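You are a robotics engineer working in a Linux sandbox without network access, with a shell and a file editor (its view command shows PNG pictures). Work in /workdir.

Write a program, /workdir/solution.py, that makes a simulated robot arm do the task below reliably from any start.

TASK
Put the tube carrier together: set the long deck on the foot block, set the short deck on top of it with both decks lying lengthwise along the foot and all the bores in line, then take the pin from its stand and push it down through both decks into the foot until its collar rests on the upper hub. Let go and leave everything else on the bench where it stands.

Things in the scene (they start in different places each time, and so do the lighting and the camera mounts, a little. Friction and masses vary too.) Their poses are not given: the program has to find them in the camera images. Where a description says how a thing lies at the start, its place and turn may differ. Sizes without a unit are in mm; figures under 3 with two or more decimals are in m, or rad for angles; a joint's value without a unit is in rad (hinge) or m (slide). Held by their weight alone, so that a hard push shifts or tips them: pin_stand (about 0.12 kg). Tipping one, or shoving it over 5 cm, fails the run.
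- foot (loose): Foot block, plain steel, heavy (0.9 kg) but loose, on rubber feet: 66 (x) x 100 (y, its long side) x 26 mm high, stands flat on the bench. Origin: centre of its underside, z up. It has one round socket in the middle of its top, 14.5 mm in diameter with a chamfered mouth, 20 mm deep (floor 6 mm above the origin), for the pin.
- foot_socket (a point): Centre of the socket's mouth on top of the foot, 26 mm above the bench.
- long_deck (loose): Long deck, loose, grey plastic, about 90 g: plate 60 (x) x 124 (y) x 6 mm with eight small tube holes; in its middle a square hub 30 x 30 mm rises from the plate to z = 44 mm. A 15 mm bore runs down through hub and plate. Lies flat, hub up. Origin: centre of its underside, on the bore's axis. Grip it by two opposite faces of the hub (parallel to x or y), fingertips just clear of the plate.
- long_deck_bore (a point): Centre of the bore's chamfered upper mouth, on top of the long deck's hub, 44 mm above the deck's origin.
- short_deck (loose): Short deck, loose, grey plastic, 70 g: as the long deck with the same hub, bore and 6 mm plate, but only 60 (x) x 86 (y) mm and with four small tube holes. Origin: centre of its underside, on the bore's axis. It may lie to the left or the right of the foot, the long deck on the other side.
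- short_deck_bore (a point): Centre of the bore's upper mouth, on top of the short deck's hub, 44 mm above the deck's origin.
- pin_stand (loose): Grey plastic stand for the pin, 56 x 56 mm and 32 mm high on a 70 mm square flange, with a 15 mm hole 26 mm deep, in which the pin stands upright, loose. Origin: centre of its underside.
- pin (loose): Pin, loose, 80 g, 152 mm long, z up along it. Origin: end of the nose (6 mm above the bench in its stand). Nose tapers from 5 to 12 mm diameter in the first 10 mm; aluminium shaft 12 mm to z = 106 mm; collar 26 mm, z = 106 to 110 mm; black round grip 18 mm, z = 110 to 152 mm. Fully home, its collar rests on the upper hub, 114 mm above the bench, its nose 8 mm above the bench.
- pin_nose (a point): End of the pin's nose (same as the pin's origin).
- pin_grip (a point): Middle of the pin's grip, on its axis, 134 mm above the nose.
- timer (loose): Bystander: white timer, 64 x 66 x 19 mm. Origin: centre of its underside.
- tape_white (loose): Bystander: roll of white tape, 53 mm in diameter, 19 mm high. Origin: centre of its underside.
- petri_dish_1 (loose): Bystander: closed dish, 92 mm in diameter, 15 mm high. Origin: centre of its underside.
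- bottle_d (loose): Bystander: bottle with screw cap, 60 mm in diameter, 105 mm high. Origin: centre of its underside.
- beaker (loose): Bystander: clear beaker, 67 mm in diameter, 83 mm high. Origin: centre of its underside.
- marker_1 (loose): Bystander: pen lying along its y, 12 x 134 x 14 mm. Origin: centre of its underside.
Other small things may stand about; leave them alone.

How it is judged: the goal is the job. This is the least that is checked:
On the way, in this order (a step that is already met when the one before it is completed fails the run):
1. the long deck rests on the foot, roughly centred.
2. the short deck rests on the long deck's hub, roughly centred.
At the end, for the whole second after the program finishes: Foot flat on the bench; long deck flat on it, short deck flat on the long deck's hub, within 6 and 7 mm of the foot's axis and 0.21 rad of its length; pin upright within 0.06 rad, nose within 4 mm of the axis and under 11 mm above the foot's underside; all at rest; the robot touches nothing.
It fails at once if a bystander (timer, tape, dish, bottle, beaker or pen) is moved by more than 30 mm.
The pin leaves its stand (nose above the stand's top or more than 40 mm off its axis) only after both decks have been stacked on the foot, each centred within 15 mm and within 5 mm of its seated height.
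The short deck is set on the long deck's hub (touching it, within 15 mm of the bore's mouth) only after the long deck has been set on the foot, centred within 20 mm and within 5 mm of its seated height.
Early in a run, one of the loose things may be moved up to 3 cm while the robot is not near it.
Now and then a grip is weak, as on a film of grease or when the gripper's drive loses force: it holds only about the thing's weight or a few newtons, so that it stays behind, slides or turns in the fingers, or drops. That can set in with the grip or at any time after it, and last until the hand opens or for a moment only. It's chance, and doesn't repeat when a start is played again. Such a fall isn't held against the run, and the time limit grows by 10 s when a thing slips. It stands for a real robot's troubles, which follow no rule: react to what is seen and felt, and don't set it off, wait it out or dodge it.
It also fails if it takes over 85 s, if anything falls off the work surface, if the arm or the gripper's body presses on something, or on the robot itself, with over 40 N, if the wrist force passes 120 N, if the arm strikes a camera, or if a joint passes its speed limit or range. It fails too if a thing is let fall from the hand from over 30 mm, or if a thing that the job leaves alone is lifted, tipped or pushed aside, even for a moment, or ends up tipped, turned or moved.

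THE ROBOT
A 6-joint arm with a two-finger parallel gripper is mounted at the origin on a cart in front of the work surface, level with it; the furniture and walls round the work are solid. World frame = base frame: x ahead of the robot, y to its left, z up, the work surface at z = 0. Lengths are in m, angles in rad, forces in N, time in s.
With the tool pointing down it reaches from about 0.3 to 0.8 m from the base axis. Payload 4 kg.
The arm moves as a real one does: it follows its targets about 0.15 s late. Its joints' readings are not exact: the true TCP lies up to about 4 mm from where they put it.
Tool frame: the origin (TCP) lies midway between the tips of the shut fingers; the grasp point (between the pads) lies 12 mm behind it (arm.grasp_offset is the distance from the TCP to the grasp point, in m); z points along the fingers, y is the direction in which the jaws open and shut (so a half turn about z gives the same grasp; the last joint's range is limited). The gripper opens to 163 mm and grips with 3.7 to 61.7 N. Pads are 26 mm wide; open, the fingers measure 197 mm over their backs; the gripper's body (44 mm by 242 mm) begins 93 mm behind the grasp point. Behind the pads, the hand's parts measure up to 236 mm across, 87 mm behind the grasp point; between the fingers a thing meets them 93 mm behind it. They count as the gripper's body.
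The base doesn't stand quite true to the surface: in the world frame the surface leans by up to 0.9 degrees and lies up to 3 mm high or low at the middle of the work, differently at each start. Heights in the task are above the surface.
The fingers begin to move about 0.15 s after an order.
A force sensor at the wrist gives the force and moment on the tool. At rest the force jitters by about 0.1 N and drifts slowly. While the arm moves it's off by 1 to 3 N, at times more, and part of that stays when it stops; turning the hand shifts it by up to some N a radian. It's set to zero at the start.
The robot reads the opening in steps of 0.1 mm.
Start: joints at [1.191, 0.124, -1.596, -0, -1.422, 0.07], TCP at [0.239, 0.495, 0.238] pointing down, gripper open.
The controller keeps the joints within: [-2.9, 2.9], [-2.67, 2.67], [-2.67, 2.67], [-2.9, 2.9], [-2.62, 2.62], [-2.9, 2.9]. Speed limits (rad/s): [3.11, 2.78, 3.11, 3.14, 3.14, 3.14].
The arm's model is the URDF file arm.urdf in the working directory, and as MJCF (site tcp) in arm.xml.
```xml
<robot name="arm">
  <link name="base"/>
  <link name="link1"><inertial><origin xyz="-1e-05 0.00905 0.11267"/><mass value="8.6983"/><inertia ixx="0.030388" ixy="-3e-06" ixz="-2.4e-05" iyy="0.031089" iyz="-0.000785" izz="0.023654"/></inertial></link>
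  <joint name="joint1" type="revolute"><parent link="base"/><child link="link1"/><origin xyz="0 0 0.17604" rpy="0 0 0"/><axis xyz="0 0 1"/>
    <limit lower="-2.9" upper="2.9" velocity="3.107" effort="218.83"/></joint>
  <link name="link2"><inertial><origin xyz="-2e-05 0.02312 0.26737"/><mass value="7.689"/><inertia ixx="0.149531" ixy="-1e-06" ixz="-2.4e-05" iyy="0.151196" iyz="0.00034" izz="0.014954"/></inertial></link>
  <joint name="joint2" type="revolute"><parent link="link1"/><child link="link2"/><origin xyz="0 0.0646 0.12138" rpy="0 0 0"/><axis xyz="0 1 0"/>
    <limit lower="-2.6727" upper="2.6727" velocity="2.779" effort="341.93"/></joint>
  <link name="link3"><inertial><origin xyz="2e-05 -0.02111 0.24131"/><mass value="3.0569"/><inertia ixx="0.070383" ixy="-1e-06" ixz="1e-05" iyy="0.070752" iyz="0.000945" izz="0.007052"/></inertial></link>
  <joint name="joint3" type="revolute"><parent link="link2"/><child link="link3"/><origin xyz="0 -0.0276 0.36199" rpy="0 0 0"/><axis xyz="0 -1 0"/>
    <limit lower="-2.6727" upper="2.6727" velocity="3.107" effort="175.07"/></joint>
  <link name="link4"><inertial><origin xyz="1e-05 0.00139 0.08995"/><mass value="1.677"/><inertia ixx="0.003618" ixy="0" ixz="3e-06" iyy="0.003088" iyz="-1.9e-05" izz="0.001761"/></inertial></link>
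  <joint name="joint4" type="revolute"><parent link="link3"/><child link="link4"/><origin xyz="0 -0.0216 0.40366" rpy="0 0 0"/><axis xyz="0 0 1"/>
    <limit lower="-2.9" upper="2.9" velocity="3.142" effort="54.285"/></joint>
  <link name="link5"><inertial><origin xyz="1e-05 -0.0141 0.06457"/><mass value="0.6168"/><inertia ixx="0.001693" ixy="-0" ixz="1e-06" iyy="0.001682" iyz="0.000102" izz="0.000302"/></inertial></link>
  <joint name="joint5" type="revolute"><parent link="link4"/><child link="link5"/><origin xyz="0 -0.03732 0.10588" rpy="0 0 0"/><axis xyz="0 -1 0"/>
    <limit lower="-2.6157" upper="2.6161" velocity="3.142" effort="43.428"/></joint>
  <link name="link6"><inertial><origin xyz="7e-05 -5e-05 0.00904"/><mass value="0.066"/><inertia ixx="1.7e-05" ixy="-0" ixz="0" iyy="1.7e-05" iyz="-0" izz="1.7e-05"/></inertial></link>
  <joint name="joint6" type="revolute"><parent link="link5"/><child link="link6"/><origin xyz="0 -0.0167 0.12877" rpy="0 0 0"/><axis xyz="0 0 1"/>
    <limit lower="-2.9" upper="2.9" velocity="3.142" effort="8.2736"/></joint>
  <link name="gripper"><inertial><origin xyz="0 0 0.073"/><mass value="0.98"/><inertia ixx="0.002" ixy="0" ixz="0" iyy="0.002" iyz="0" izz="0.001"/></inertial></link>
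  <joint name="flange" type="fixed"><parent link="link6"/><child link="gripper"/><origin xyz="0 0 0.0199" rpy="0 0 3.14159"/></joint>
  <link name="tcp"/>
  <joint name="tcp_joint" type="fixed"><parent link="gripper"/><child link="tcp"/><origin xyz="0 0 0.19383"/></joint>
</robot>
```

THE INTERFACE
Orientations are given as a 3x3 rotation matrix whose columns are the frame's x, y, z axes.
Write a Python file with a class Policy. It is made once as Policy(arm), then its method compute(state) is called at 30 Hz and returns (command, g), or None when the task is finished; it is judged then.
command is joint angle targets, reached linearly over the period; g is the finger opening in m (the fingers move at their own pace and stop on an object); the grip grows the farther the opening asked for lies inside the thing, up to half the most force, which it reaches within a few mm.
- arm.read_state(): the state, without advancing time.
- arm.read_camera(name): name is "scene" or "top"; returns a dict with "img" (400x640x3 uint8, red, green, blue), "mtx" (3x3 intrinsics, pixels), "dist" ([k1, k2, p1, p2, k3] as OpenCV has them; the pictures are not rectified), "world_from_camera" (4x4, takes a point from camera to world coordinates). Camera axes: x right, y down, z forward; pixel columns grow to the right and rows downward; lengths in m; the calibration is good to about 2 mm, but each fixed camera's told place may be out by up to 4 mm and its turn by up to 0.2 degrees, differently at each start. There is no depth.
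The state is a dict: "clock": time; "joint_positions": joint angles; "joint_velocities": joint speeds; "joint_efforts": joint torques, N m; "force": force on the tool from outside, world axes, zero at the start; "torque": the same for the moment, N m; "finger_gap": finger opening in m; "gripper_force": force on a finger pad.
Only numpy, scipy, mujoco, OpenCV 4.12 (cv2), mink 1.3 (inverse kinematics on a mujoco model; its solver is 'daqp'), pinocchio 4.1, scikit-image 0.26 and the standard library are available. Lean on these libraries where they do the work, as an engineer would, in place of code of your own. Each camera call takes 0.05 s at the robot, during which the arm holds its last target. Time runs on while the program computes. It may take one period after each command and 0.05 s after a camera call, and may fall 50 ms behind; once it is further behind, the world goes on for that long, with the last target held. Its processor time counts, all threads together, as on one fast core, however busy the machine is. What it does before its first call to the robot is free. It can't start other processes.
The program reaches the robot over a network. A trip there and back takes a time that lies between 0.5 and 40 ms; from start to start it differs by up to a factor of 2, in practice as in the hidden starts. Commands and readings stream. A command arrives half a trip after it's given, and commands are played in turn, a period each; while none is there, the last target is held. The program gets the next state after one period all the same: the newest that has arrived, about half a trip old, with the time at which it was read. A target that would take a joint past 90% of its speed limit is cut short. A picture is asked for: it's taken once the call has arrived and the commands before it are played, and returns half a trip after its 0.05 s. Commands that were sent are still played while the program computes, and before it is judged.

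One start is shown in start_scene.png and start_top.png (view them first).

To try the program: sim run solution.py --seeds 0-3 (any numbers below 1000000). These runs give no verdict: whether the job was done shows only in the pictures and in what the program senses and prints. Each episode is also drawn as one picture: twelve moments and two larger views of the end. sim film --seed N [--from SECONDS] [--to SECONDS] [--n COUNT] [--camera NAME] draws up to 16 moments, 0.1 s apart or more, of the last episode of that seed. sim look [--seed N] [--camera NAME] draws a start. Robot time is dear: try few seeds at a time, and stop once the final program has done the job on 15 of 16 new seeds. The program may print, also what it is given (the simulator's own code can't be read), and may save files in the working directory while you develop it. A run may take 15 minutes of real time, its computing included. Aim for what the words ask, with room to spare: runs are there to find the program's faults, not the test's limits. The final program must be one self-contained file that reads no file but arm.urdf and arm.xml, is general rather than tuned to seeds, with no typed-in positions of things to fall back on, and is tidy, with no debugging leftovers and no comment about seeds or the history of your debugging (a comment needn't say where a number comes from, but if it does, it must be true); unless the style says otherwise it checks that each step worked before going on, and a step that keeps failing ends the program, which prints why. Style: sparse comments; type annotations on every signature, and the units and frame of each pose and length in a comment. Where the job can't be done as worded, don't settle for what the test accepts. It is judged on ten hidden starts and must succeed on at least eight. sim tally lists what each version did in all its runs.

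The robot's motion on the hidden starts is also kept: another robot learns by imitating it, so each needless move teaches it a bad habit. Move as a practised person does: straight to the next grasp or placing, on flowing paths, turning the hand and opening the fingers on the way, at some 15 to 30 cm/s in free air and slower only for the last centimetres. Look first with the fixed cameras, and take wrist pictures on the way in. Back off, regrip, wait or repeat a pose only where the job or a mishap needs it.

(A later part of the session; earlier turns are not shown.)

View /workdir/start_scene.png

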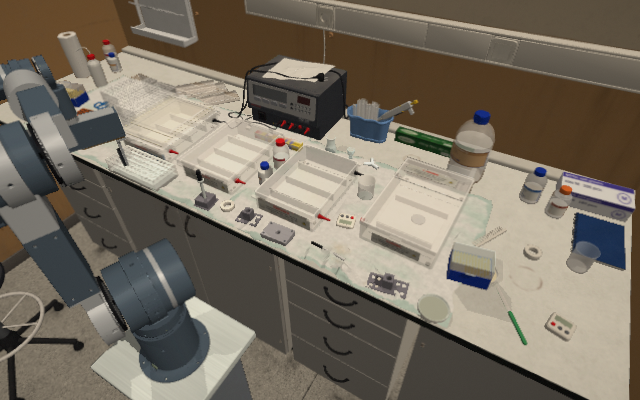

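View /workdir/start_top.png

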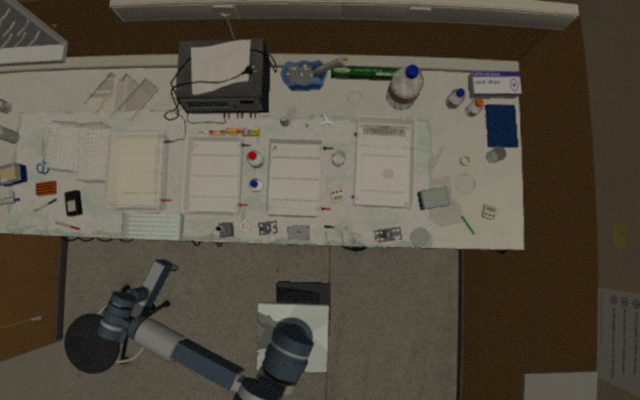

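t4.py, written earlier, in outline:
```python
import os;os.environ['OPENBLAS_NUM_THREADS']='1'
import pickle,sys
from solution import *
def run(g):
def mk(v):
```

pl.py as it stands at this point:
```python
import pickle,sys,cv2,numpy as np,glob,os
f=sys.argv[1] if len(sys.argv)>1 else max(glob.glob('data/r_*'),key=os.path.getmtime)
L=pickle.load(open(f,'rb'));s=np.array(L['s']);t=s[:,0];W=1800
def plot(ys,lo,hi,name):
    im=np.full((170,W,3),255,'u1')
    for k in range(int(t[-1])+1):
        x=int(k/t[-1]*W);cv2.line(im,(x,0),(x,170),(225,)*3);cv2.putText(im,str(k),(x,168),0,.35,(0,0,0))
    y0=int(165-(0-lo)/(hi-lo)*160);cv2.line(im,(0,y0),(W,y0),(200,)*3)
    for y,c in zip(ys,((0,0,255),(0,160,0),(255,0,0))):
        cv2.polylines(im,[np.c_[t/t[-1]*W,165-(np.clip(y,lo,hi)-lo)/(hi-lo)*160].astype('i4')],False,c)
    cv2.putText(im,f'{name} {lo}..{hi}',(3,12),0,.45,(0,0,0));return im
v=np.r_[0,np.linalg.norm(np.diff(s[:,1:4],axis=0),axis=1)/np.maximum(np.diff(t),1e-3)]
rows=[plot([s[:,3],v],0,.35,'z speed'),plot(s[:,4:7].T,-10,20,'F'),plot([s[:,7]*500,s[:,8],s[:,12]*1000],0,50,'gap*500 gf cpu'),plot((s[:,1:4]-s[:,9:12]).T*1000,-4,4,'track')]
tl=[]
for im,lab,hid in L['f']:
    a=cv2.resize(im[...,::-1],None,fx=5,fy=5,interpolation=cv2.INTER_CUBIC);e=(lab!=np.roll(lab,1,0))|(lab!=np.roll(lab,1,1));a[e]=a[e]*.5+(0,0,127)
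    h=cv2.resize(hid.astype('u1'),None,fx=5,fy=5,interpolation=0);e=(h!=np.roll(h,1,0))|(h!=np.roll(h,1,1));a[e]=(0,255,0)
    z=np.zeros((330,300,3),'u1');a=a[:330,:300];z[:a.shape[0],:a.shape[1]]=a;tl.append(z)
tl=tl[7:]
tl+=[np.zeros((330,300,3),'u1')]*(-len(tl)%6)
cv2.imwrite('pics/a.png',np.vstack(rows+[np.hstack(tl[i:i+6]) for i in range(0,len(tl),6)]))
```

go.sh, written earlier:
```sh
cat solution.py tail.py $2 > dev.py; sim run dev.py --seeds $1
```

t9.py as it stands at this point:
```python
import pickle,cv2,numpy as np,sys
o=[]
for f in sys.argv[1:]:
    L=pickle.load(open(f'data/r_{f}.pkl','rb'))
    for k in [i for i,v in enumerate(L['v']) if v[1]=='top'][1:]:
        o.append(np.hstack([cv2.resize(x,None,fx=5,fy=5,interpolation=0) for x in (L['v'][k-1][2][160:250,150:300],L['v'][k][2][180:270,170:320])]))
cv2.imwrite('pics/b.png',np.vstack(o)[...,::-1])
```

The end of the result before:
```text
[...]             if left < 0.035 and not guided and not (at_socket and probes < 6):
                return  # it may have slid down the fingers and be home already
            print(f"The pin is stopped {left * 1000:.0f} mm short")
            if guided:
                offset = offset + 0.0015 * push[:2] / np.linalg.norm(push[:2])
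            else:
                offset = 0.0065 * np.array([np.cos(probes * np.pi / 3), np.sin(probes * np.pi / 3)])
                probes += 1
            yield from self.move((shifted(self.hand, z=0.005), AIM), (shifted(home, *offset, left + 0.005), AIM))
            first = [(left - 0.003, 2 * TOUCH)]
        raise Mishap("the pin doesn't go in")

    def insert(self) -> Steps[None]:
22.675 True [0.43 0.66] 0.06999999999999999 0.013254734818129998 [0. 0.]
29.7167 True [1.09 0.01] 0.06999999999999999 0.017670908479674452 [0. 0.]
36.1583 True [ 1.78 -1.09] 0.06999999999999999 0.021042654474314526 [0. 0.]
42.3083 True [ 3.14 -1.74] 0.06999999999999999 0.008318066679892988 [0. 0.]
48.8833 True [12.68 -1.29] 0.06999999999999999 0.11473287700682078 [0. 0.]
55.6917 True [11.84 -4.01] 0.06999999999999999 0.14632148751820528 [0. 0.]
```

```bash
cd /workdir && cat >> tail.py <<'E'
    def check_pin_grip(self, *a):
        g = self.survey['grip'].copy(); r = yield from super().check_pin_grip(*a); print('   PINGRIP', g * 1000, self.survey['grip'] * 1000); return r
E
sh go.sh 2001-2003 > out.txt; grep -v "top \|scene FOOT" out.txt | awk '!/obs/ || p~/PIN \[/ {print} {p=$0}'
```

```text
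seed 2001: ran (29.71 s)
  peaks (forces smoothed over 0.04 s; joint_speed as a share of its limit): {'wrist_N': 47.88, 'joint_speed': 0.52}
  printed:
       GRASP long deck [500.86  86.17] -0.14 | 0.00 0.00 room 0.013
    2.38 scene LONG_LYING [ 0.01 -0.02 -1.41] 0.87 0.81
    2.44 scene SHORT_LYING [ 1.43  1.8  -0.74] 0.85 0.78
    2.61 scene STANDING_PIN [  1.65   4.9  118.08  -9.88 -21.01] 0.88 0.79
          obs [0.31 0.22] -> [0.04 0.02] True
       GRASP long deck [503.27  89.59] -0.14 | 0.00 0.00 room 0.010
    3.87 scene LONG_LYING [22.32 19.42 -2.43] 0.82 0.85
       GRASP long deck [525.67 109.08] -0.14 | 0.00 0.60 room 0.003
    7.42 scene LONG_LYING [-3.11  2.78] 0.00 0.64
    Trying again: the long deck slipped out of the hand
    9.95 scene LONG_LYING [-0.18  0.01  7.02] 0.67 0.79
       PLACE long deck [ 49.56 179.91] 0.125
       GRASP long deck [525.49 109.1 ] -0.13 | 0.00 0.60 room 0.003
    10.68 scene LONG_LYING [  1.59  -0.19 -17.68] 0.51 0.80
       GRASP long deck [527.07 108.91] -0.15 | 0.00 0.60 room 0.000
    12.24 scene LONG_LYING [-3.54  3.72] 0.00 0.64
    Trying again: the long deck slipped out of the hand
    14.70 scene LONG_LYING [-0.94 -0.01  0.39] 0.68 0.80
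       PLACE long deck [ 50.22 179.63] 0.107
       GRASP long deck [526.13 108.9 ] -0.15 | 0.00 0.60 room 0.001
    15.47 scene LONG_LYING [ 1.24 -0.09 -8.09] 0.53 0.80
       GRASP long deck [527.38 108.81] -0.16 | 0.00 0.60 room -0.000
    16.99 scene LONG_LYING [-4.14  3.22] 0.00 0.59
    Trying again: the long deck slipped out of the hand
    19.49 scene LONG_LYING [-1.82  0.01 20.68] 0.70 0.80
       PLACE long deck [ 49.67 179.55] 0.120
       GRASP long deck [525.56 108.82] -0.14 | 0.00 0.60 room 0.002
    20.28 scene LONG_LYING [  2.03   0.1  -23.85] 0.51 0.81
       GRASP long deck [527.59 108.92] -0.16 | 0.00 0.60 room -0.000
    21.77 scene LONG_LYING [-3.68  3.15] 0.00 0.60
    Trying again: the grip on the long deck is weak
    24.31 scene LONG_LYING [-3.83  4.15] 0.00 0.62
    Trying again: the grip on the long deck is weak
    26.70 scene LONG_LYING [-3.67  3.14] 0.00 0.60
    Stopped: the long deck slipped out of the hand, at the last of 6 tries
    weak at [22.48 26.31]
    END 28.4 bench [-0.65  0.18 -4.49]
    data/r_-0.2312_-0.5901.pkl
seed 2002: ran (30.43 s)
  peaks (forces smoothed over 0.04 s; joint_speed as a share of its limit): {'wrist_N': 20.45, 'joint_speed': 0.24}
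  printed:
       GRASP long deck [ 504.93 -403.56] -0.24 | 0.00 0.00 room 0.066
    2.21 scene LONG_LYING [ 0.01 -0.03  0.33] 0.96 0.91
    2.31 scene SHORT_LYING [1.14 1.97 1.12] 0.87 0.78
    2.51 scene STANDING_PIN [ -1.47  -0.32  -1.24 -19.24  11.19] 0.81 0.87
          obs [-1.01 -0.25] -> [-0.23  0.03] True
       GRASP long deck [ 506.24 -402.85] -0.24 | 0.00 0.00 room 0.030
    5.43 scene LONG_LYING [-16.97  12.65  -1.86] 0.93 0.82
    7.07 scene LONG_LYING [0.62 3.12] 0.94 0.85
    9.86 scene LONG_RAISED [-0.41  2.13] 0.67 0.78
       GRASP short deck [478.03 128.48] -0.07 | 0.00 0.00 room 0.032
    11.53 scene SHORT_LYING [-0.32 -0.02  0.3 ] 0.85 0.76
    11.72 scene STANDING_PIN [ 0.51  0.47 -7.69  7.91 71.  ] 0.74 0.80
       GRASP short deck [477.71 128.46] -0.07 | 0.00 0.00 room 0.032
    13.15 scene SHORT_LYING [-0.43  0.81  0.07] 0.86 0.73
    13.25 scene LONG_RAISED [-1.79 -0.3   8.75] 0.83 0.88
    13.42 scene LONG_RAISED [   2.03    3.31 1699.87] 0.34 0.37
       PLACE long deck [-2.07 -0.47] 0.009
    14.57 scene SHORT_LYING [0.05 0.52] 0.82 0.66
    16.34 scene SHORT_RAISED [2.4  0.29] 0.73 0.87
    18.04 scene STANDING_PIN [ -1.61  -1.46 -34.27  -4.26  83.42] 0.74 0.76
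    20.30 scene STANDING_PIN [ 1.84  2.24 39.42 22.35 65.63] 0.78 0.86
    20.40 scene SHORT_RAISED [-0.04 -0.07 14.53] 0.57 0.78
    20.53 scene SHORT_RAISED [   8.63   11.44 1662.27] 0.63 0.77
       PLACE short deck [ 0.16 -0.06] 0.015
    24.43 scene PIN [-0.   -2.19 34.12] 0.73 0.70
          obs [-0.43  0.4 ] -> [-0.17  0.12] True
       PINGRIP [  -0.32    0.   -119.31    0.36] [  -1.93    0.04 -118.98   32.73]
    29.12 scene PIN_HEAD [-0.43 -1.31] 0.77 0.73
    The carrier is assembled
    weak at None
    END 29.1 bench [ 2.15 -0.46  0.89]
    data/r_-0.2283_-0.5915.pkl
seed 2003: ran (29.86 s, 0.05 s of it while the program computed)
  peaks (forces smoothed over 0.04 s; joint_speed as a share of its limit): {'wrist_N': 15.97, 'joint_speed': 0.34}
  printed:
       GRASP long deck [487.95  75.94] -0.10 | 0.00 0.00 room 0.027
    2.74 scene LONG_LYING [-0.1  -0.05  0.99] 0.90 0.81
    2.81 scene SHORT_LYING [0.99 1.17 1.3 ] 0.96 0.90
    3.01 scene STANDING_PIN [  0.54  -1.15  25.87  -6.35 -14.86] 0.77 0.80
          obs [ 0.2  -0.24] -> [ 0.07 -0.08] True
       GRASP long deck [489.28  78.23] -0.10 | 0.00 0.00 room 0.026
    3.97 scene LONG_LYING [ 0.05 -0.01  0.31] 0.89 0.83
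    5.47 scene LONG_LYING [-0.25 -0.05] 0.82 0.67
    7.62 scene LONG_RAISED [1.68 0.93] 0.82 0.75
       GRASP short deck [ 545.19 -350.86] 0.04 | 0.00 0.00 room 0.035
    9.03 scene SHORT_LYING [-0.13  0.01  0.43] 0.96 0.90
    9.19 scene STANDING_PIN [  0.18  -0.2   -5.76 -82.81  -0.75] 0.51 0.79
       GRASP short deck [ 545.06 -350.84] 0.04 | 0.00 0.00 room 0.035
    11.02 scene SHORT_LYING [-0.13 -0.07  0.66] 0.94 0.87
    11.05 scene LONG_RAISED [-0.6   0.03 -8.29] 0.91 0.89
    11.12 scene LONG_RAISED [  -0.75    0.41 1567.97] 0.48 0.46
       PLACE long deck [-0.06  0.35] -0.008
    12.45 scene SHORT_LYING [ 0.27 -0.52] 0.94 0.86
    14.63 scene SHORT_RAISED [2.14 0.39] 0.83 0.77
    16.60 scene STANDING_PIN [  0.25  -0.06 -13.01 -82.78  -7.66] 0.60 0.78
    19.26 scene STANDING_PIN [  0.13  -0.3  -11.08 -86.04 -23.28] 0.78 0.79
    19.32 scene SHORT_RAISED [-1.38  0.18  3.97] 0.66 0.81
    19.39 scene SHORT_RAISED [  -0.11    0.02 1646.21] 0.54 0.66
       PLACE short deck [-1.88  0.01] 0.004
    23.85 scene PIN [-0.   -1.21 17.28] 0.73 0.79
          obs [-0.19  0.24] -> [-0.1   0.08] True
       PINGRIP [  -0.21    0.   -119.37    0.54] [  -0.94    0.02 -119.28   18.66]
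    28.55 scene PIN_HEAD [-0.39 -0.86] 0.73 0.71
    The carrier is assembled
    weak at None
    END 28.6 bench [ 0.18  2.21 -4.13]
    data/r_-0.2332_-0.5804.pkl
seed 2001 drawn, picture: /workdir/pics/film_63_2001.png
seed 2002 drawn, picture: /workdir/pics/film_63_2002.png
seed 2003 drawn, picture: /workdir/pics/film_63_2003.png
3 run
```

```bash
cd /workdir && python - <<'E'
import pickle,numpy as np,cv2
from t4 import *
np.set_printoptions(suppress=True,precision=4,linewidth=150)
L=pickle.load(open('data/r_-0.2312_-0.5901.pkl','rb'));s=np.array(L['s'])
print(s[(s[:,0]>7.2)&(s[:,0]<9.3)][::2][:,[0,1,2,3,4,5,6,7,8,13,14,15]])
o=[]
for v in [L['v'][i] for i in (0,1,2,4)]:
    W=mk(v);c=W.project(np.array([.53,.11,.01])).astype(int)
    o.append(cv2.resize(W.image[c[1]-30:c[1]+25,c[0]-30:c[0]+30],None,fx=8,fy=8,interpolation=cv2.INTER_CUBIC))
cv2.imwrite('pics/a.png',np.hstack(o)[...,::-1])
E
```

View /workdir/pics/a.png

```text
[[  7.2333   0.5323   0.1082   0.0233   1.2836  -0.1041   0.1777   0.0442   0.       0.0607   0.4666   0.0291]
 [  7.3      0.5317   0.1042   0.0231   5.9169 -30.8088   2.3659   0.0317  14.4159  -5.2151  -0.6053  -3.0948]
 [  7.425    0.5317   0.1032   0.0231 -14.7138 -17.9176  18.4264   0.0299  30.8503  -3.7042   1.0819  -2.0232]
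 [  7.4917   0.5317   0.1033   0.0231 -14.0966 -17.9758  18.0113   0.0299  30.8501  -3.7121   1.0445  -2.0293]
 [  7.5583   0.5317   0.1032   0.0231 -13.8874 -17.8994  17.8472   0.0299  30.8503  -3.7094   1.036   -2.0194]
 [  7.625    0.5317   0.1032   0.0231 -13.8459 -17.9655  17.8336   0.0299  30.8501  -3.7154   1.0359  -2.0107]
 [  7.6917   0.5317   0.1032   0.0231 -13.5341 -18.0259  17.4079   0.0299  30.8502  -3.7075   1.0242  -2.0205]
 [  7.7583   0.5317   0.1032   0.0232  -2.0658 -17.9146  -0.0533   0.0299  30.85    -3.3507   1.0747  -1.7734]
 [  7.825    0.5316   0.1033   0.0232  21.952  -18.0687 -21.4137   0.0299  30.8488  -2.8965  -0.648   -1.2664]
 [  7.8917   0.5312   0.1033   0.0232  26.8574 -16.1837 -25.6877   0.0299  30.8506  -2.3128  -1.1413  -1.0291]
 [  7.9583   0.5307   0.1034   0.0233  28.5005 -12.4829 -27.2674   0.0299  30.8403  -1.6766  -1.1272  -0.5982]
 [  8.025    0.5301   0.1035   0.0234  28.0755  -8.3222 -27.1833   0.0299  30.8443  -1.0508  -1.0029  -0.1966]
 [  8.0917   0.5293   0.1036   0.0236  28.2505  -7.006  -27.1864   0.0299  30.8555  -0.88    -1.0381  -0.1008]
 [  8.1583   0.5285   0.1037   0.0238  29.1103  -8.9565 -26.7331   0.0299  30.8447  -1.1957  -1.2315  -0.2968]
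 [  8.225    0.5277   0.1038   0.024   29.3157  -9.542  -26.3725   0.0299  30.8491  -1.3195  -1.2912  -0.3653]
 [  8.2917   0.5269   0.1039   0.0241  29.6144  -8.2421 -26.2081   0.0299  30.8446  -1.0506  -1.338   -0.2027]
 [  8.3583   0.526    0.1041   0.0242  29.1573  -7.0931 -25.682    0.0299  30.8507  -0.8583  -1.3541  -0.0671]
 [  8.425    0.5252   0.1042   0.0244  29.2454  -5.739  -25.4495   0.0299  30.8474  -0.681   -1.3722   0.0463]
 [  8.4917   0.5243   0.1043   0.0245  29.6235  -4.5335 -25.5213   0.0299  30.8511  -0.4976  -1.4182   0.1497]
 [  8.5583   0.5234   0.1044   0.0247  29.6025  -3.4912 -25.3313   0.0299  30.85    -0.3042  -1.4625   0.2743]
 [  8.625    0.5225   0.1045   0.0248  29.8505  -2.35   -25.0156   0.0299  30.8452  -0.135   -1.4359   0.3707]
 [  8.6917   0.5216   0.1047   0.025   30.096   -1.2916 -25.1937   0.0299  30.8426   0.0707  -1.494    0.5019]
 [  8.7583   0.5207   0.1048   0.0251  29.8184   0.108  -25.1528   0.0297  30.8484   0.2767  -1.5078   0.6044]
 [  8.825    0.5198   0.1049   0.0252  30.3484   1.3449 -25.0221   0.0297  30.8476   0.4924  -1.4804   0.7147]
 [  8.8917   0.5188   0.105    0.0254  30.3034   2.6221 -27.6263   0.0297  30.8522   0.823   -1.2395   0.8905]
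 [  8.9583   0.5173   0.1053   0.0259  33.3626   4.8202 -30.3669   0.0296  30.8558   1.343   -1.3038   1.2096]
 [  9.025    0.5143   0.1056   0.0273  31.8604   9.4284 -33.9851   0.0295  30.8526   2.1234  -0.634    1.6484]
 [  9.0917   0.5098   0.1062   0.0309  30.6246  12.5732 -35.9481   0.0288  30.6202   2.7272  -0.1138   2.0133]
 [  9.1583   0.5038   0.1043   0.0377   0.1389  -1.3238  -1.7851   0.0217   0.       0.0373   0.5372  -0.0239]
 [  9.225    0.4977   0.104    0.0476   1.7419  -0.3879  -0.3309   0.0189   0.       0.0559   0.4807  -0.0001]
 [  9.2917   0.4919   0.1058   0.0591   1.1773   0.6565   0.8129   0.0185   0.       0.0814   0.4656   0.0152]]
```

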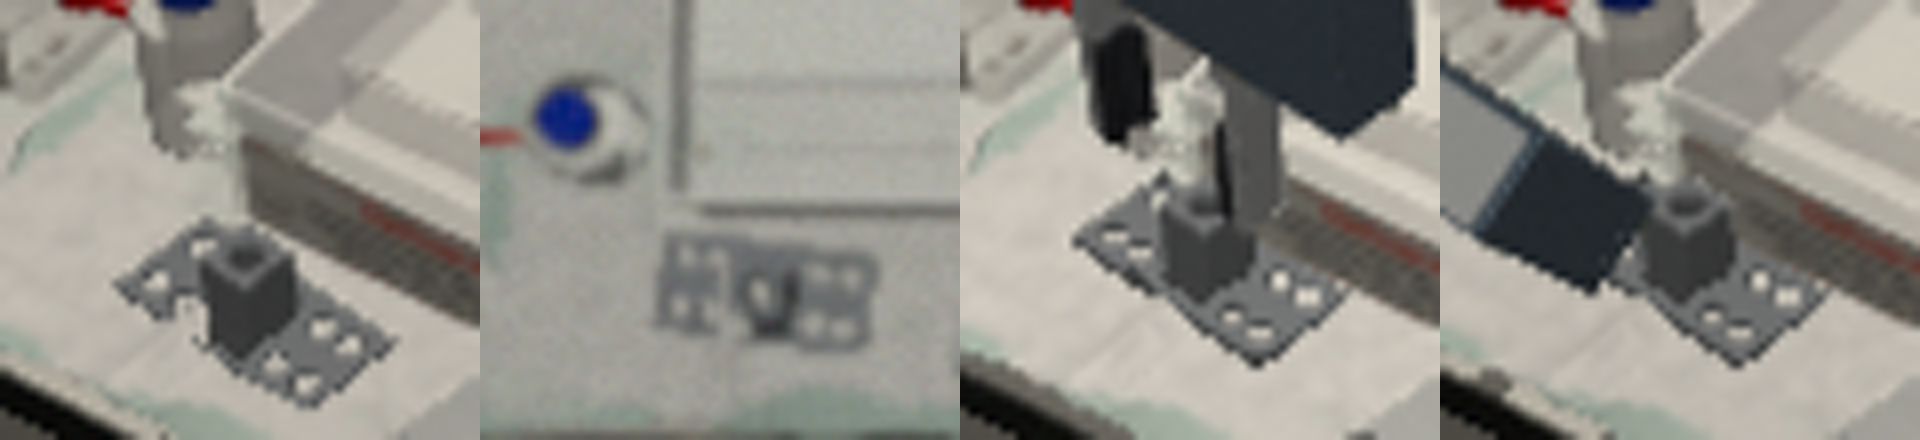

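```bash
cd /workdir && sh go.sh 2004-2011 > out.txt; cat > brief.sh <<'E'
awk '/^seed .*(ran|stopped)|peaks|PLACE|PINGRIP|Trying|Stopped|The |weak at|data\/|Error|False|LOOSE/ {print; next} /GRASP/ {if ($0 !~ /0.00 0.00 room/) print; next} /(scene|top) [A-Z_]+ \[/ {if ($1>3.6 && ($(NF-1)<0.55 || $NF<0.62) && $0 !~ / 1[4-7][0-9][0-9]\.[0-9 ]*\]/) print}' $1
E
sh brief.sh out.txt
```

```text
seed 2004: ran (35.03 s, 0.05 s of it while the program computed)
  peaks (forces smoothed over 0.04 s; joint_speed as a share of its limit): {'wrist_N': 15.81, 'joint_speed': 0.46}
    Trying again: the grip on the long deck is weak
       GRASP short deck [522.35 174.35] 0.24 | 1.57 0.00 room 0.015
    11.76 scene STANDING_PIN [  -0.05   -0.5    -8.91 -116.13   31.74] 0.51 0.78
       GRASP short deck [522.33 174.  ] 0.24 | 1.57 0.00 room 0.015
       PLACE long deck [ 0.23 -0.59] -0.014
       PLACE short deck [-1.26 -1.15] 0.027
       PINGRIP [   0.12    0.   -119.36    0.43] [   1.37   -0.05 -119.72   -3.34]
    The carrier is assembled
    weak at [6.87 6.97]
    data/r_-0.2354_-0.5890.pkl
seed 2005: ran (29.34 s, 0.05 s of it while the program computed)
  peaks (forces smoothed over 0.04 s; joint_speed as a share of its limit): {'wrist_N': 18.23, 'joint_speed': 0.24}
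    5.02 scene LONG_LYING [0.15 6.48] 0.61 0.46
       PLACE long deck [-0.95 -0.02] -0.008
    19.10 scene SHORT_RAISED [-0.93 -0.36  7.06] 0.51 0.79
       PLACE short deck [-0.83 -0.36] 0.007
       PINGRIP [   0.2     0.   -119.24   -0.29] [   1.81   -0.04 -119.51   11.91]
    The carrier is assembled
    weak at None
    data/r_-0.2447_-0.6000.pkl
seed 2006: ran (29.52 s, 0.05 s of it while the program computed)
  peaks (forces smoothed over 0.04 s; joint_speed as a share of its limit): {'wrist_N': 19.92, 'joint_speed': 0.22}
    9.04 scene STANDING_PIN [  0.03   0.12   5.7  -67.14  48.15] 0.52 0.81
       PLACE long deck [ 0.91 -0.11] 0.005
    18.92 scene SHORT_RAISED [-0.97 -0.13 19.9 ] 0.53 0.82
       PLACE short deck [-1.   -0.18] 0.020
       PINGRIP [   0.34    0.   -119.44    0.64] [   1.76   -0.04 -119.68   17.45]
    The carrier is assembled
    weak at None
    data/r_-0.2281_-0.5817.pkl
seed 2007: ran (30.08 s)
  peaks (forces smoothed over 0.04 s; joint_speed as a share of its limit): {'wrist_N': 22.17, 'joint_speed': 0.41}
    9.07 scene STANDING_PIN [ -0.03   0.52   3.1  -79.15  -4.98] 0.44 0.85
       PLACE long deck [ 0.23 -0.41] 0.006
       PLACE short deck [-0.67 -0.19] 0.009
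       PINGRIP [  -0.18    0.   -119.42    0.59] [   0.84   -0.04 -119.52    8.25]
    The carrier is assembled
    weak at None
    data/r_-0.2484_-0.5921.pkl
seed 2008: ran (30.85 s, 0.06 s of it while the program computed)
  peaks (forces smoothed over 0.04 s; joint_speed as a share of its limit): {'wrist_N': 14.64, 'joint_speed': 0.41}
       GRASP short deck [522.79 194.65] -0.56 | 1.57 0.00 room 0.017
       PLACE long deck [-0.09  0.92] -0.008
       PLACE short deck [0.57 0.1 ] 0.007
       PINGRIP [  -0.13    0.   -119.27    0.31] [   0.34   -0.01 -119.38    6.51]
    The carrier is assembled
    weak at None
    data/r_-0.2289_-0.5857.pkl
seed 2009: ran (31.25 s, 0.05 s of it while the program computed)
  peaks (forces smoothed over 0.04 s; joint_speed as a share of its limit): {'wrist_N': 16.04, 'joint_speed': 0.23}
    10.22 scene STANDING_PIN [-0.3  -0.24  5.93 13.93 10.58] 0.48 0.77
       PLACE long deck [0.83 0.53] 0.001
    13.52 scene SHORT_LYING [-0.21  0.99] 0.79 0.59
       PLACE short deck [-0.64 -0.92] 0.022
       PINGRIP [  -0.23    0.   -119.39    0.52] [   1.93   -0.06 -119.77   -3.71]
    The carrier is assembled
    weak at None
    data/r_-0.2128_-0.6049.pkl
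seed 2010: ran (29.87 s, 0.07 s of it while the program computed)
  peaks (forces smoothed over 0.04 s; joint_speed as a share of its limit): {'wrist_N': 23.0, 'joint_speed': 0.21}
    5.25 scene LONG_LYING [0.05 3.42] 0.79 0.59
    5.28 scene FOOT [ 0.05  0.08 -4.16] 0.72 0.54
       PLACE long deck [-0.8  -0.96] -0.003
       PLACE short deck [-1.77 -0.02] 0.008
       PINGRIP [  -0.18    0.   -119.27    0.31] [   0.72   -0.02 -119.32    0.33]
    Trying again: the pin isn't home
    The carrier is assembled
    weak at None
    data/r_-0.2660_-0.6007.pkl
seed 2011: ran (12.5 s)
  peaks (forces smoothed over 0.04 s; joint_speed as a share of its limit): {'wrist_N': 2.27, 'joint_speed': 0.23}
    6.93 scene FOOT [28.84 -3.75 15.06] 0.43 0.87
    Trying again: the foot isn't where it was
    11.19 scene FOOT [29.06 -3.76 14.57] 0.42 0.65
    Stopped: the foot can't be found
    weak at None
    data/r_-0.2248_-0.6077.pkl
```

```bash
cd /workdir && sed -n '/seed 2010: ran/,$p' out.txt | tail -42; python pl.py data/r_-0.2248_-0.6077.pkl; cp pics/a.png pics/b.png; python pl.py data/r_-0.2660_-0.6007.pkl; python -c "
import cv2,numpy as np
a=cv2.imread('pics/a.png');b=cv2.imread('pics/b.png');cv2.imwrite('pics/a.png',np.vstack([a[-660:],b[680:]]))"
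```

View /workdir/pics/a.png

```text
    28.57 scene PIN_HEAD [-1.04 -0.62] 0.66 0.79
    The carrier is assembled
    weak at None
    END 28.6 bench [ 0.08 -0.08  2.51]
    data/r_-0.2660_-0.6007.pkl
seed 2011: ran (12.5 s)
  peaks (forces smoothed over 0.04 s; joint_speed as a share of its limit): {'wrist_N': 2.27, 'joint_speed': 0.23}
  printed:
       GRASP long deck [ 540.81 -381.02] -0.20 | 0.00 0.00 room 0.032
    2.34 top LONG_LYING [-4.54 -2.3   5.22] 0.78 0.79
    2.54 top SHORT_LYING [ -7.9   -8.37 -27.33] 0.91 0.87
    2.58 scene LONG_LYING [0.01 0.03 0.28] 0.94 0.90
    2.64 top LONG_LYING [-4.66 -1.53  9.53] 0.77 0.79
          obs [-0.36 -1.01] -> [-0.01 -0.03] True
    2.71 scene SHORT_LYING [-2.19 -1.46  1.4 ] 0.95 0.91
    2.77 top SHORT_LYING [ -4.17  -6.59 -23.96] 0.91 0.87
          obs [-1.42 -0.89] -> [-0.17 -0.  ] True
    2.91 scene STANDING_PIN [  -9.14   -9.63 -155.21   22.08   -9.82] 0.75 0.81
    2.98 top STANDING_PIN [-0.05 -2.1  11.59 19.63 -2.6 ] 0.86 0.86
          obs [-0.34  0.17] -> [-0.1   0.08] True
    3.04 scene FOOT [-4.83 -4.2  -0.18] 0.70 0.78
       GRASP long deck [ 537.35 -383.11] -0.20 | 0.00 0.00 room 0.035
    5.31 scene LONG_LYING [-0.2   0.25  0.54] 0.92 0.81
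    6.83 scene LONG_LYING [1.26 2.62] 0.92 0.82
          obs [0.6  0.61] -> [-0.01  0.06] True
    6.93 scene FOOT [28.84 -3.75 15.06] 0.43 0.87
    9.39 scene FOOT [29.66 -2.72 27.68] 0.62 0.73
    Trying again: the foot isn't where it was
    11.19 scene FOOT [29.06 -3.76 14.57] 0.42 0.65
    Stopped: the foot can't be found
    weak at None
    END 11.2 bench [ 1.5  -0.04  5.92]
    data/r_-0.2248_-0.6077.pkl
seed 2004 drawn, picture: /workdir/pics/film_71_2004.png
seed 2005 drawn, picture: /workdir/pics/film_71_2005.png
seed 2006 drawn, picture: /workdir/pics/film_71_2006.png
seed 2007 drawn, picture: /workdir/pics/film_71_2007.png
seed 2008 drawn, picture: /workdir/pics/film_71_2008.png
seed 2009 drawn, picture: /workdir/pics/film_71_2009.png
seed 2010 drawn, picture: /workdir/pics/film_71_2010.png
seed 2011 drawn, picture: /workdir/pics/film_71_2011.png
8 run
```

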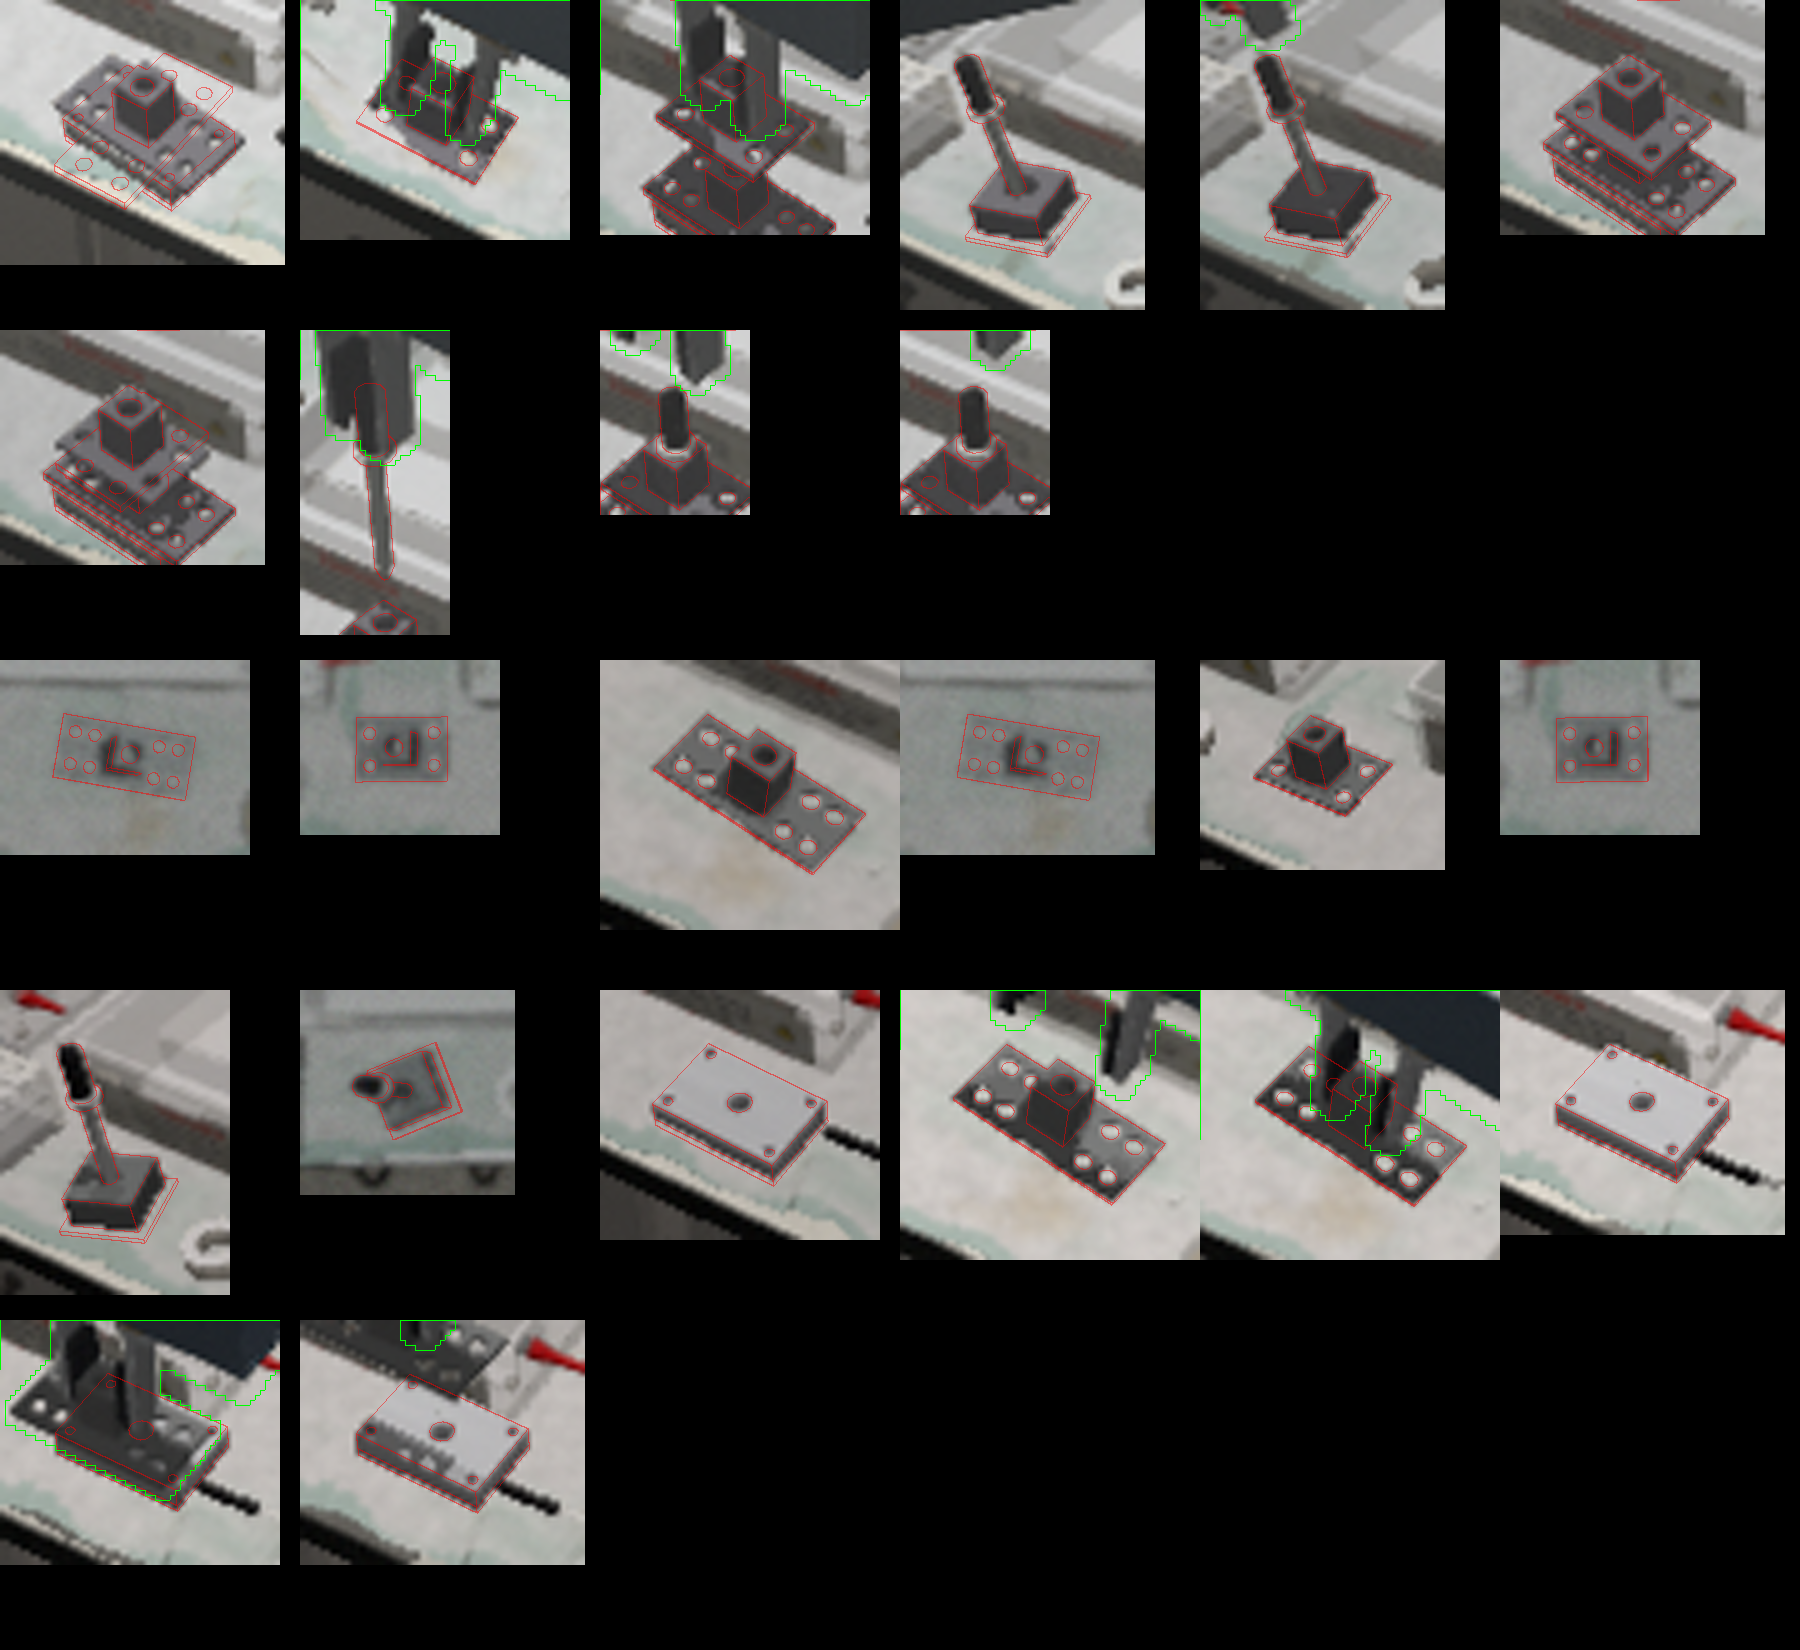

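```bash
cd /workdir && grep -h PIN_HEAD out.txt; cat > t20.py <<'E'
from t4 import *
import glob,solution
from multiprocessing import Pool
def one(f):
    V=pickle.load(open(f,'rb'))['v'];a,b=mk(V[0]),mk(V[1])
    P=Policy(None);P.began=1e9;P.picture=lambda c='scene':((a,b)[c=='top'],None);P.path=Path(pose((.24,.5,.24)))
    try: run(P.look_round())
    except Failure: return f,None
    x0=P.survey['foot'].copy();out=[]
    for top in (.75,.9):
      F=(Shape(26).box((66, 100), 4, 10, "base", 0.7, 0.7).box((66, 100), 10, 26, "block", 0.35, top).round([(6, 26)], "screw", 0.35, (25, 42)).round([(16.5, 26)], "socket", 0.35))
      P.foot.shapes=(F,F)
      for v in [V[0]]+V[3:4]:
        W=mk(v);seen=v[7];side=v[8]['finger_gap']/2+.007
        W.hidden=[(FINGER,seen@pose((0,y,0))) for y in (side,-side)]+[(HAND_BODY,seen)]
        P.survey['foot'][:]=x0;s=run(P.spot(W,P.foot,14));ref=x0+s.values[:2];r=[]
        for an in range(4):
            P.survey['foot'][:]=ref+.03*np.array([np.cos(an*1.57+.6),np.sin(an*1.57+.6)]);t=run(P.spot(W,P.foot,14))
            e=np.linalg.norm(P.survey['foot']+t.values[:2]-ref)
            if e>.002:r.append('BAD%.0f %.2f/%.2f'%(e*1e3,t.likeness,t.explained))
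        out.append('%2.0f %.2f/%.2f %s'%(np.linalg.norm(s.values[:2])*1e3,s.likeness,s.explained,r or ''))
    return f,out
for f,o in Pool(4).map(one,sorted(glob.glob('data/r_*'))):print(f[7:-4],' | '.join(o or ['FAIL']))
E
python t20.py
```

```text
    33.72 scene PIN_HEAD [ 0.   -0.71] 0.85 0.83
    28.04 scene PIN_HEAD [ 0.44 -0.59] 0.69 0.68
    28.22 scene PIN_HEAD [ 0.53 -0.19] 0.66 0.69
    28.78 scene PIN_HEAD [ 0.15 -0.45] 0.72 0.78
    29.55 scene PIN_HEAD [1.82 0.7 ] 0.76 0.84
    29.94 scene PIN_HEAD [ 0.88 -0.91] 0.88 0.84
    27.66 scene PIN_HEAD [-1.32 -0.67] 0.60 0.78
    28.57 scene PIN_HEAD [-1.04 -0.62] 0.66 0.79
-0.2120_-0.5891  0 0.79/0.82  |  0 0.79/0.82  |  0 0.89/0.82  |  0 0.89/0.82 
-0.2124_-0.5938  0 0.91/0.83  |  0 0.91/0.83  |  0 0.82/0.83  |  0 0.83/0.83 
-0.2128_-0.6049  0 0.88/0.88  |  0 0.88/0.88  |  0 0.82/0.88  |  0 0.82/0.88 
-0.2197_-0.5889  0 0.88/0.86  |  0 0.88/0.86  |  0 0.90/0.86  |  0 0.90/0.86 
-0.2248_-0.6077  0 0.70/0.77  | 29 0.43/0.87  |  0 0.83/0.77  | 29 0.62/0.87 
-0.2281_-0.5817  0 0.90/0.88  |  0 0.90/0.88  |  0 0.90/0.88  |  0 0.90/0.88 
-0.2283_-0.5915  0 0.88/0.80  |  0 0.83/0.68  |  0 0.85/0.80  |  0 0.80/0.68 
-0.2289_-0.5857  0 0.91/0.88  |  0 0.91/0.88  |  0 0.87/0.88  |  0 0.88/0.88 
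-0.2312_-0.5901  0 0.85/0.81  |  0 0.85/0.81  |  0 0.87/0.81  |  0 0.87/0.81 
-0.2324_-0.5757  0 0.77/0.84  |  0 0.76/0.84  |  0 0.82/0.84  |  0 0.82/0.84 
-0.2332_-0.5804  0 0.87/0.86  |  0 0.86/0.85  |  0 0.89/0.86  |  0 0.89/0.85 
-0.2346_-0.5995  0 0.85/0.84  | 23 0.86/0.76  |  0 0.93/0.84  | 23 0.92/0.76 
-0.2354_-0.5890  0 0.55/0.79  | 19 0.80/0.88  |  0 0.64/0.79  | 19 0.78/0.88 
-0.2406_-0.6212  0 0.91/0.86  |  0 0.87/0.81  |  0 0.92/0.86  |  0 0.87/0.81 
-0.2433_-0.5991  0 0.82/0.85  |  0 0.72/0.85 
-0.2447_-0.6000  0 0.87/0.85  |  0 0.87/0.85  |  0 0.91/0.85  |  0 0.91/0.85 
-0.2476_-0.6253  0 0.90/0.84  | 29 0.91/0.85  |  0 0.88/0.84  | 29 0.88/0.85 
-0.2484_-0.5921  0 0.89/0.88  |  0 0.89/0.88  |  0 0.90/0.88  |  0 0.90/0.88 
-0.2486_-0.5986  0 0.74/0.75  |  0 0.75/0.64  |  0 0.81/0.75  |  0 0.76/0.64 
-0.2513_-0.5928  0 0.80/0.82  |  0 0.90/0.82 
-0.2516_-0.6077  0 0.85/0.88  |  0 0.84/0.88  |  0 0.80/0.88  |  0 0.80/0.88 
-0.2547_-0.5979  0 0.79/0.83  |  0 0.77/0.82  |  0 0.86/0.83  |  0 0.85/0.82 
-0.2572_-0.6211  0 0.73/0.83  |  1 0.56/0.58 ['BAD64 0.47/0.74'] |  0 0.73/0.83  | 65 0.63/0.74 
-0.2615_-0.6201  0 0.91/0.86  |  0 0.90/0.86  |  0 0.93/0.86  |  0 0.94/0.86 
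-0.2660_-0.6007  0 0.81/0.81  |  0 0.72/0.54  |  0 0.91/0.81  |  0 0.73/0.54
```

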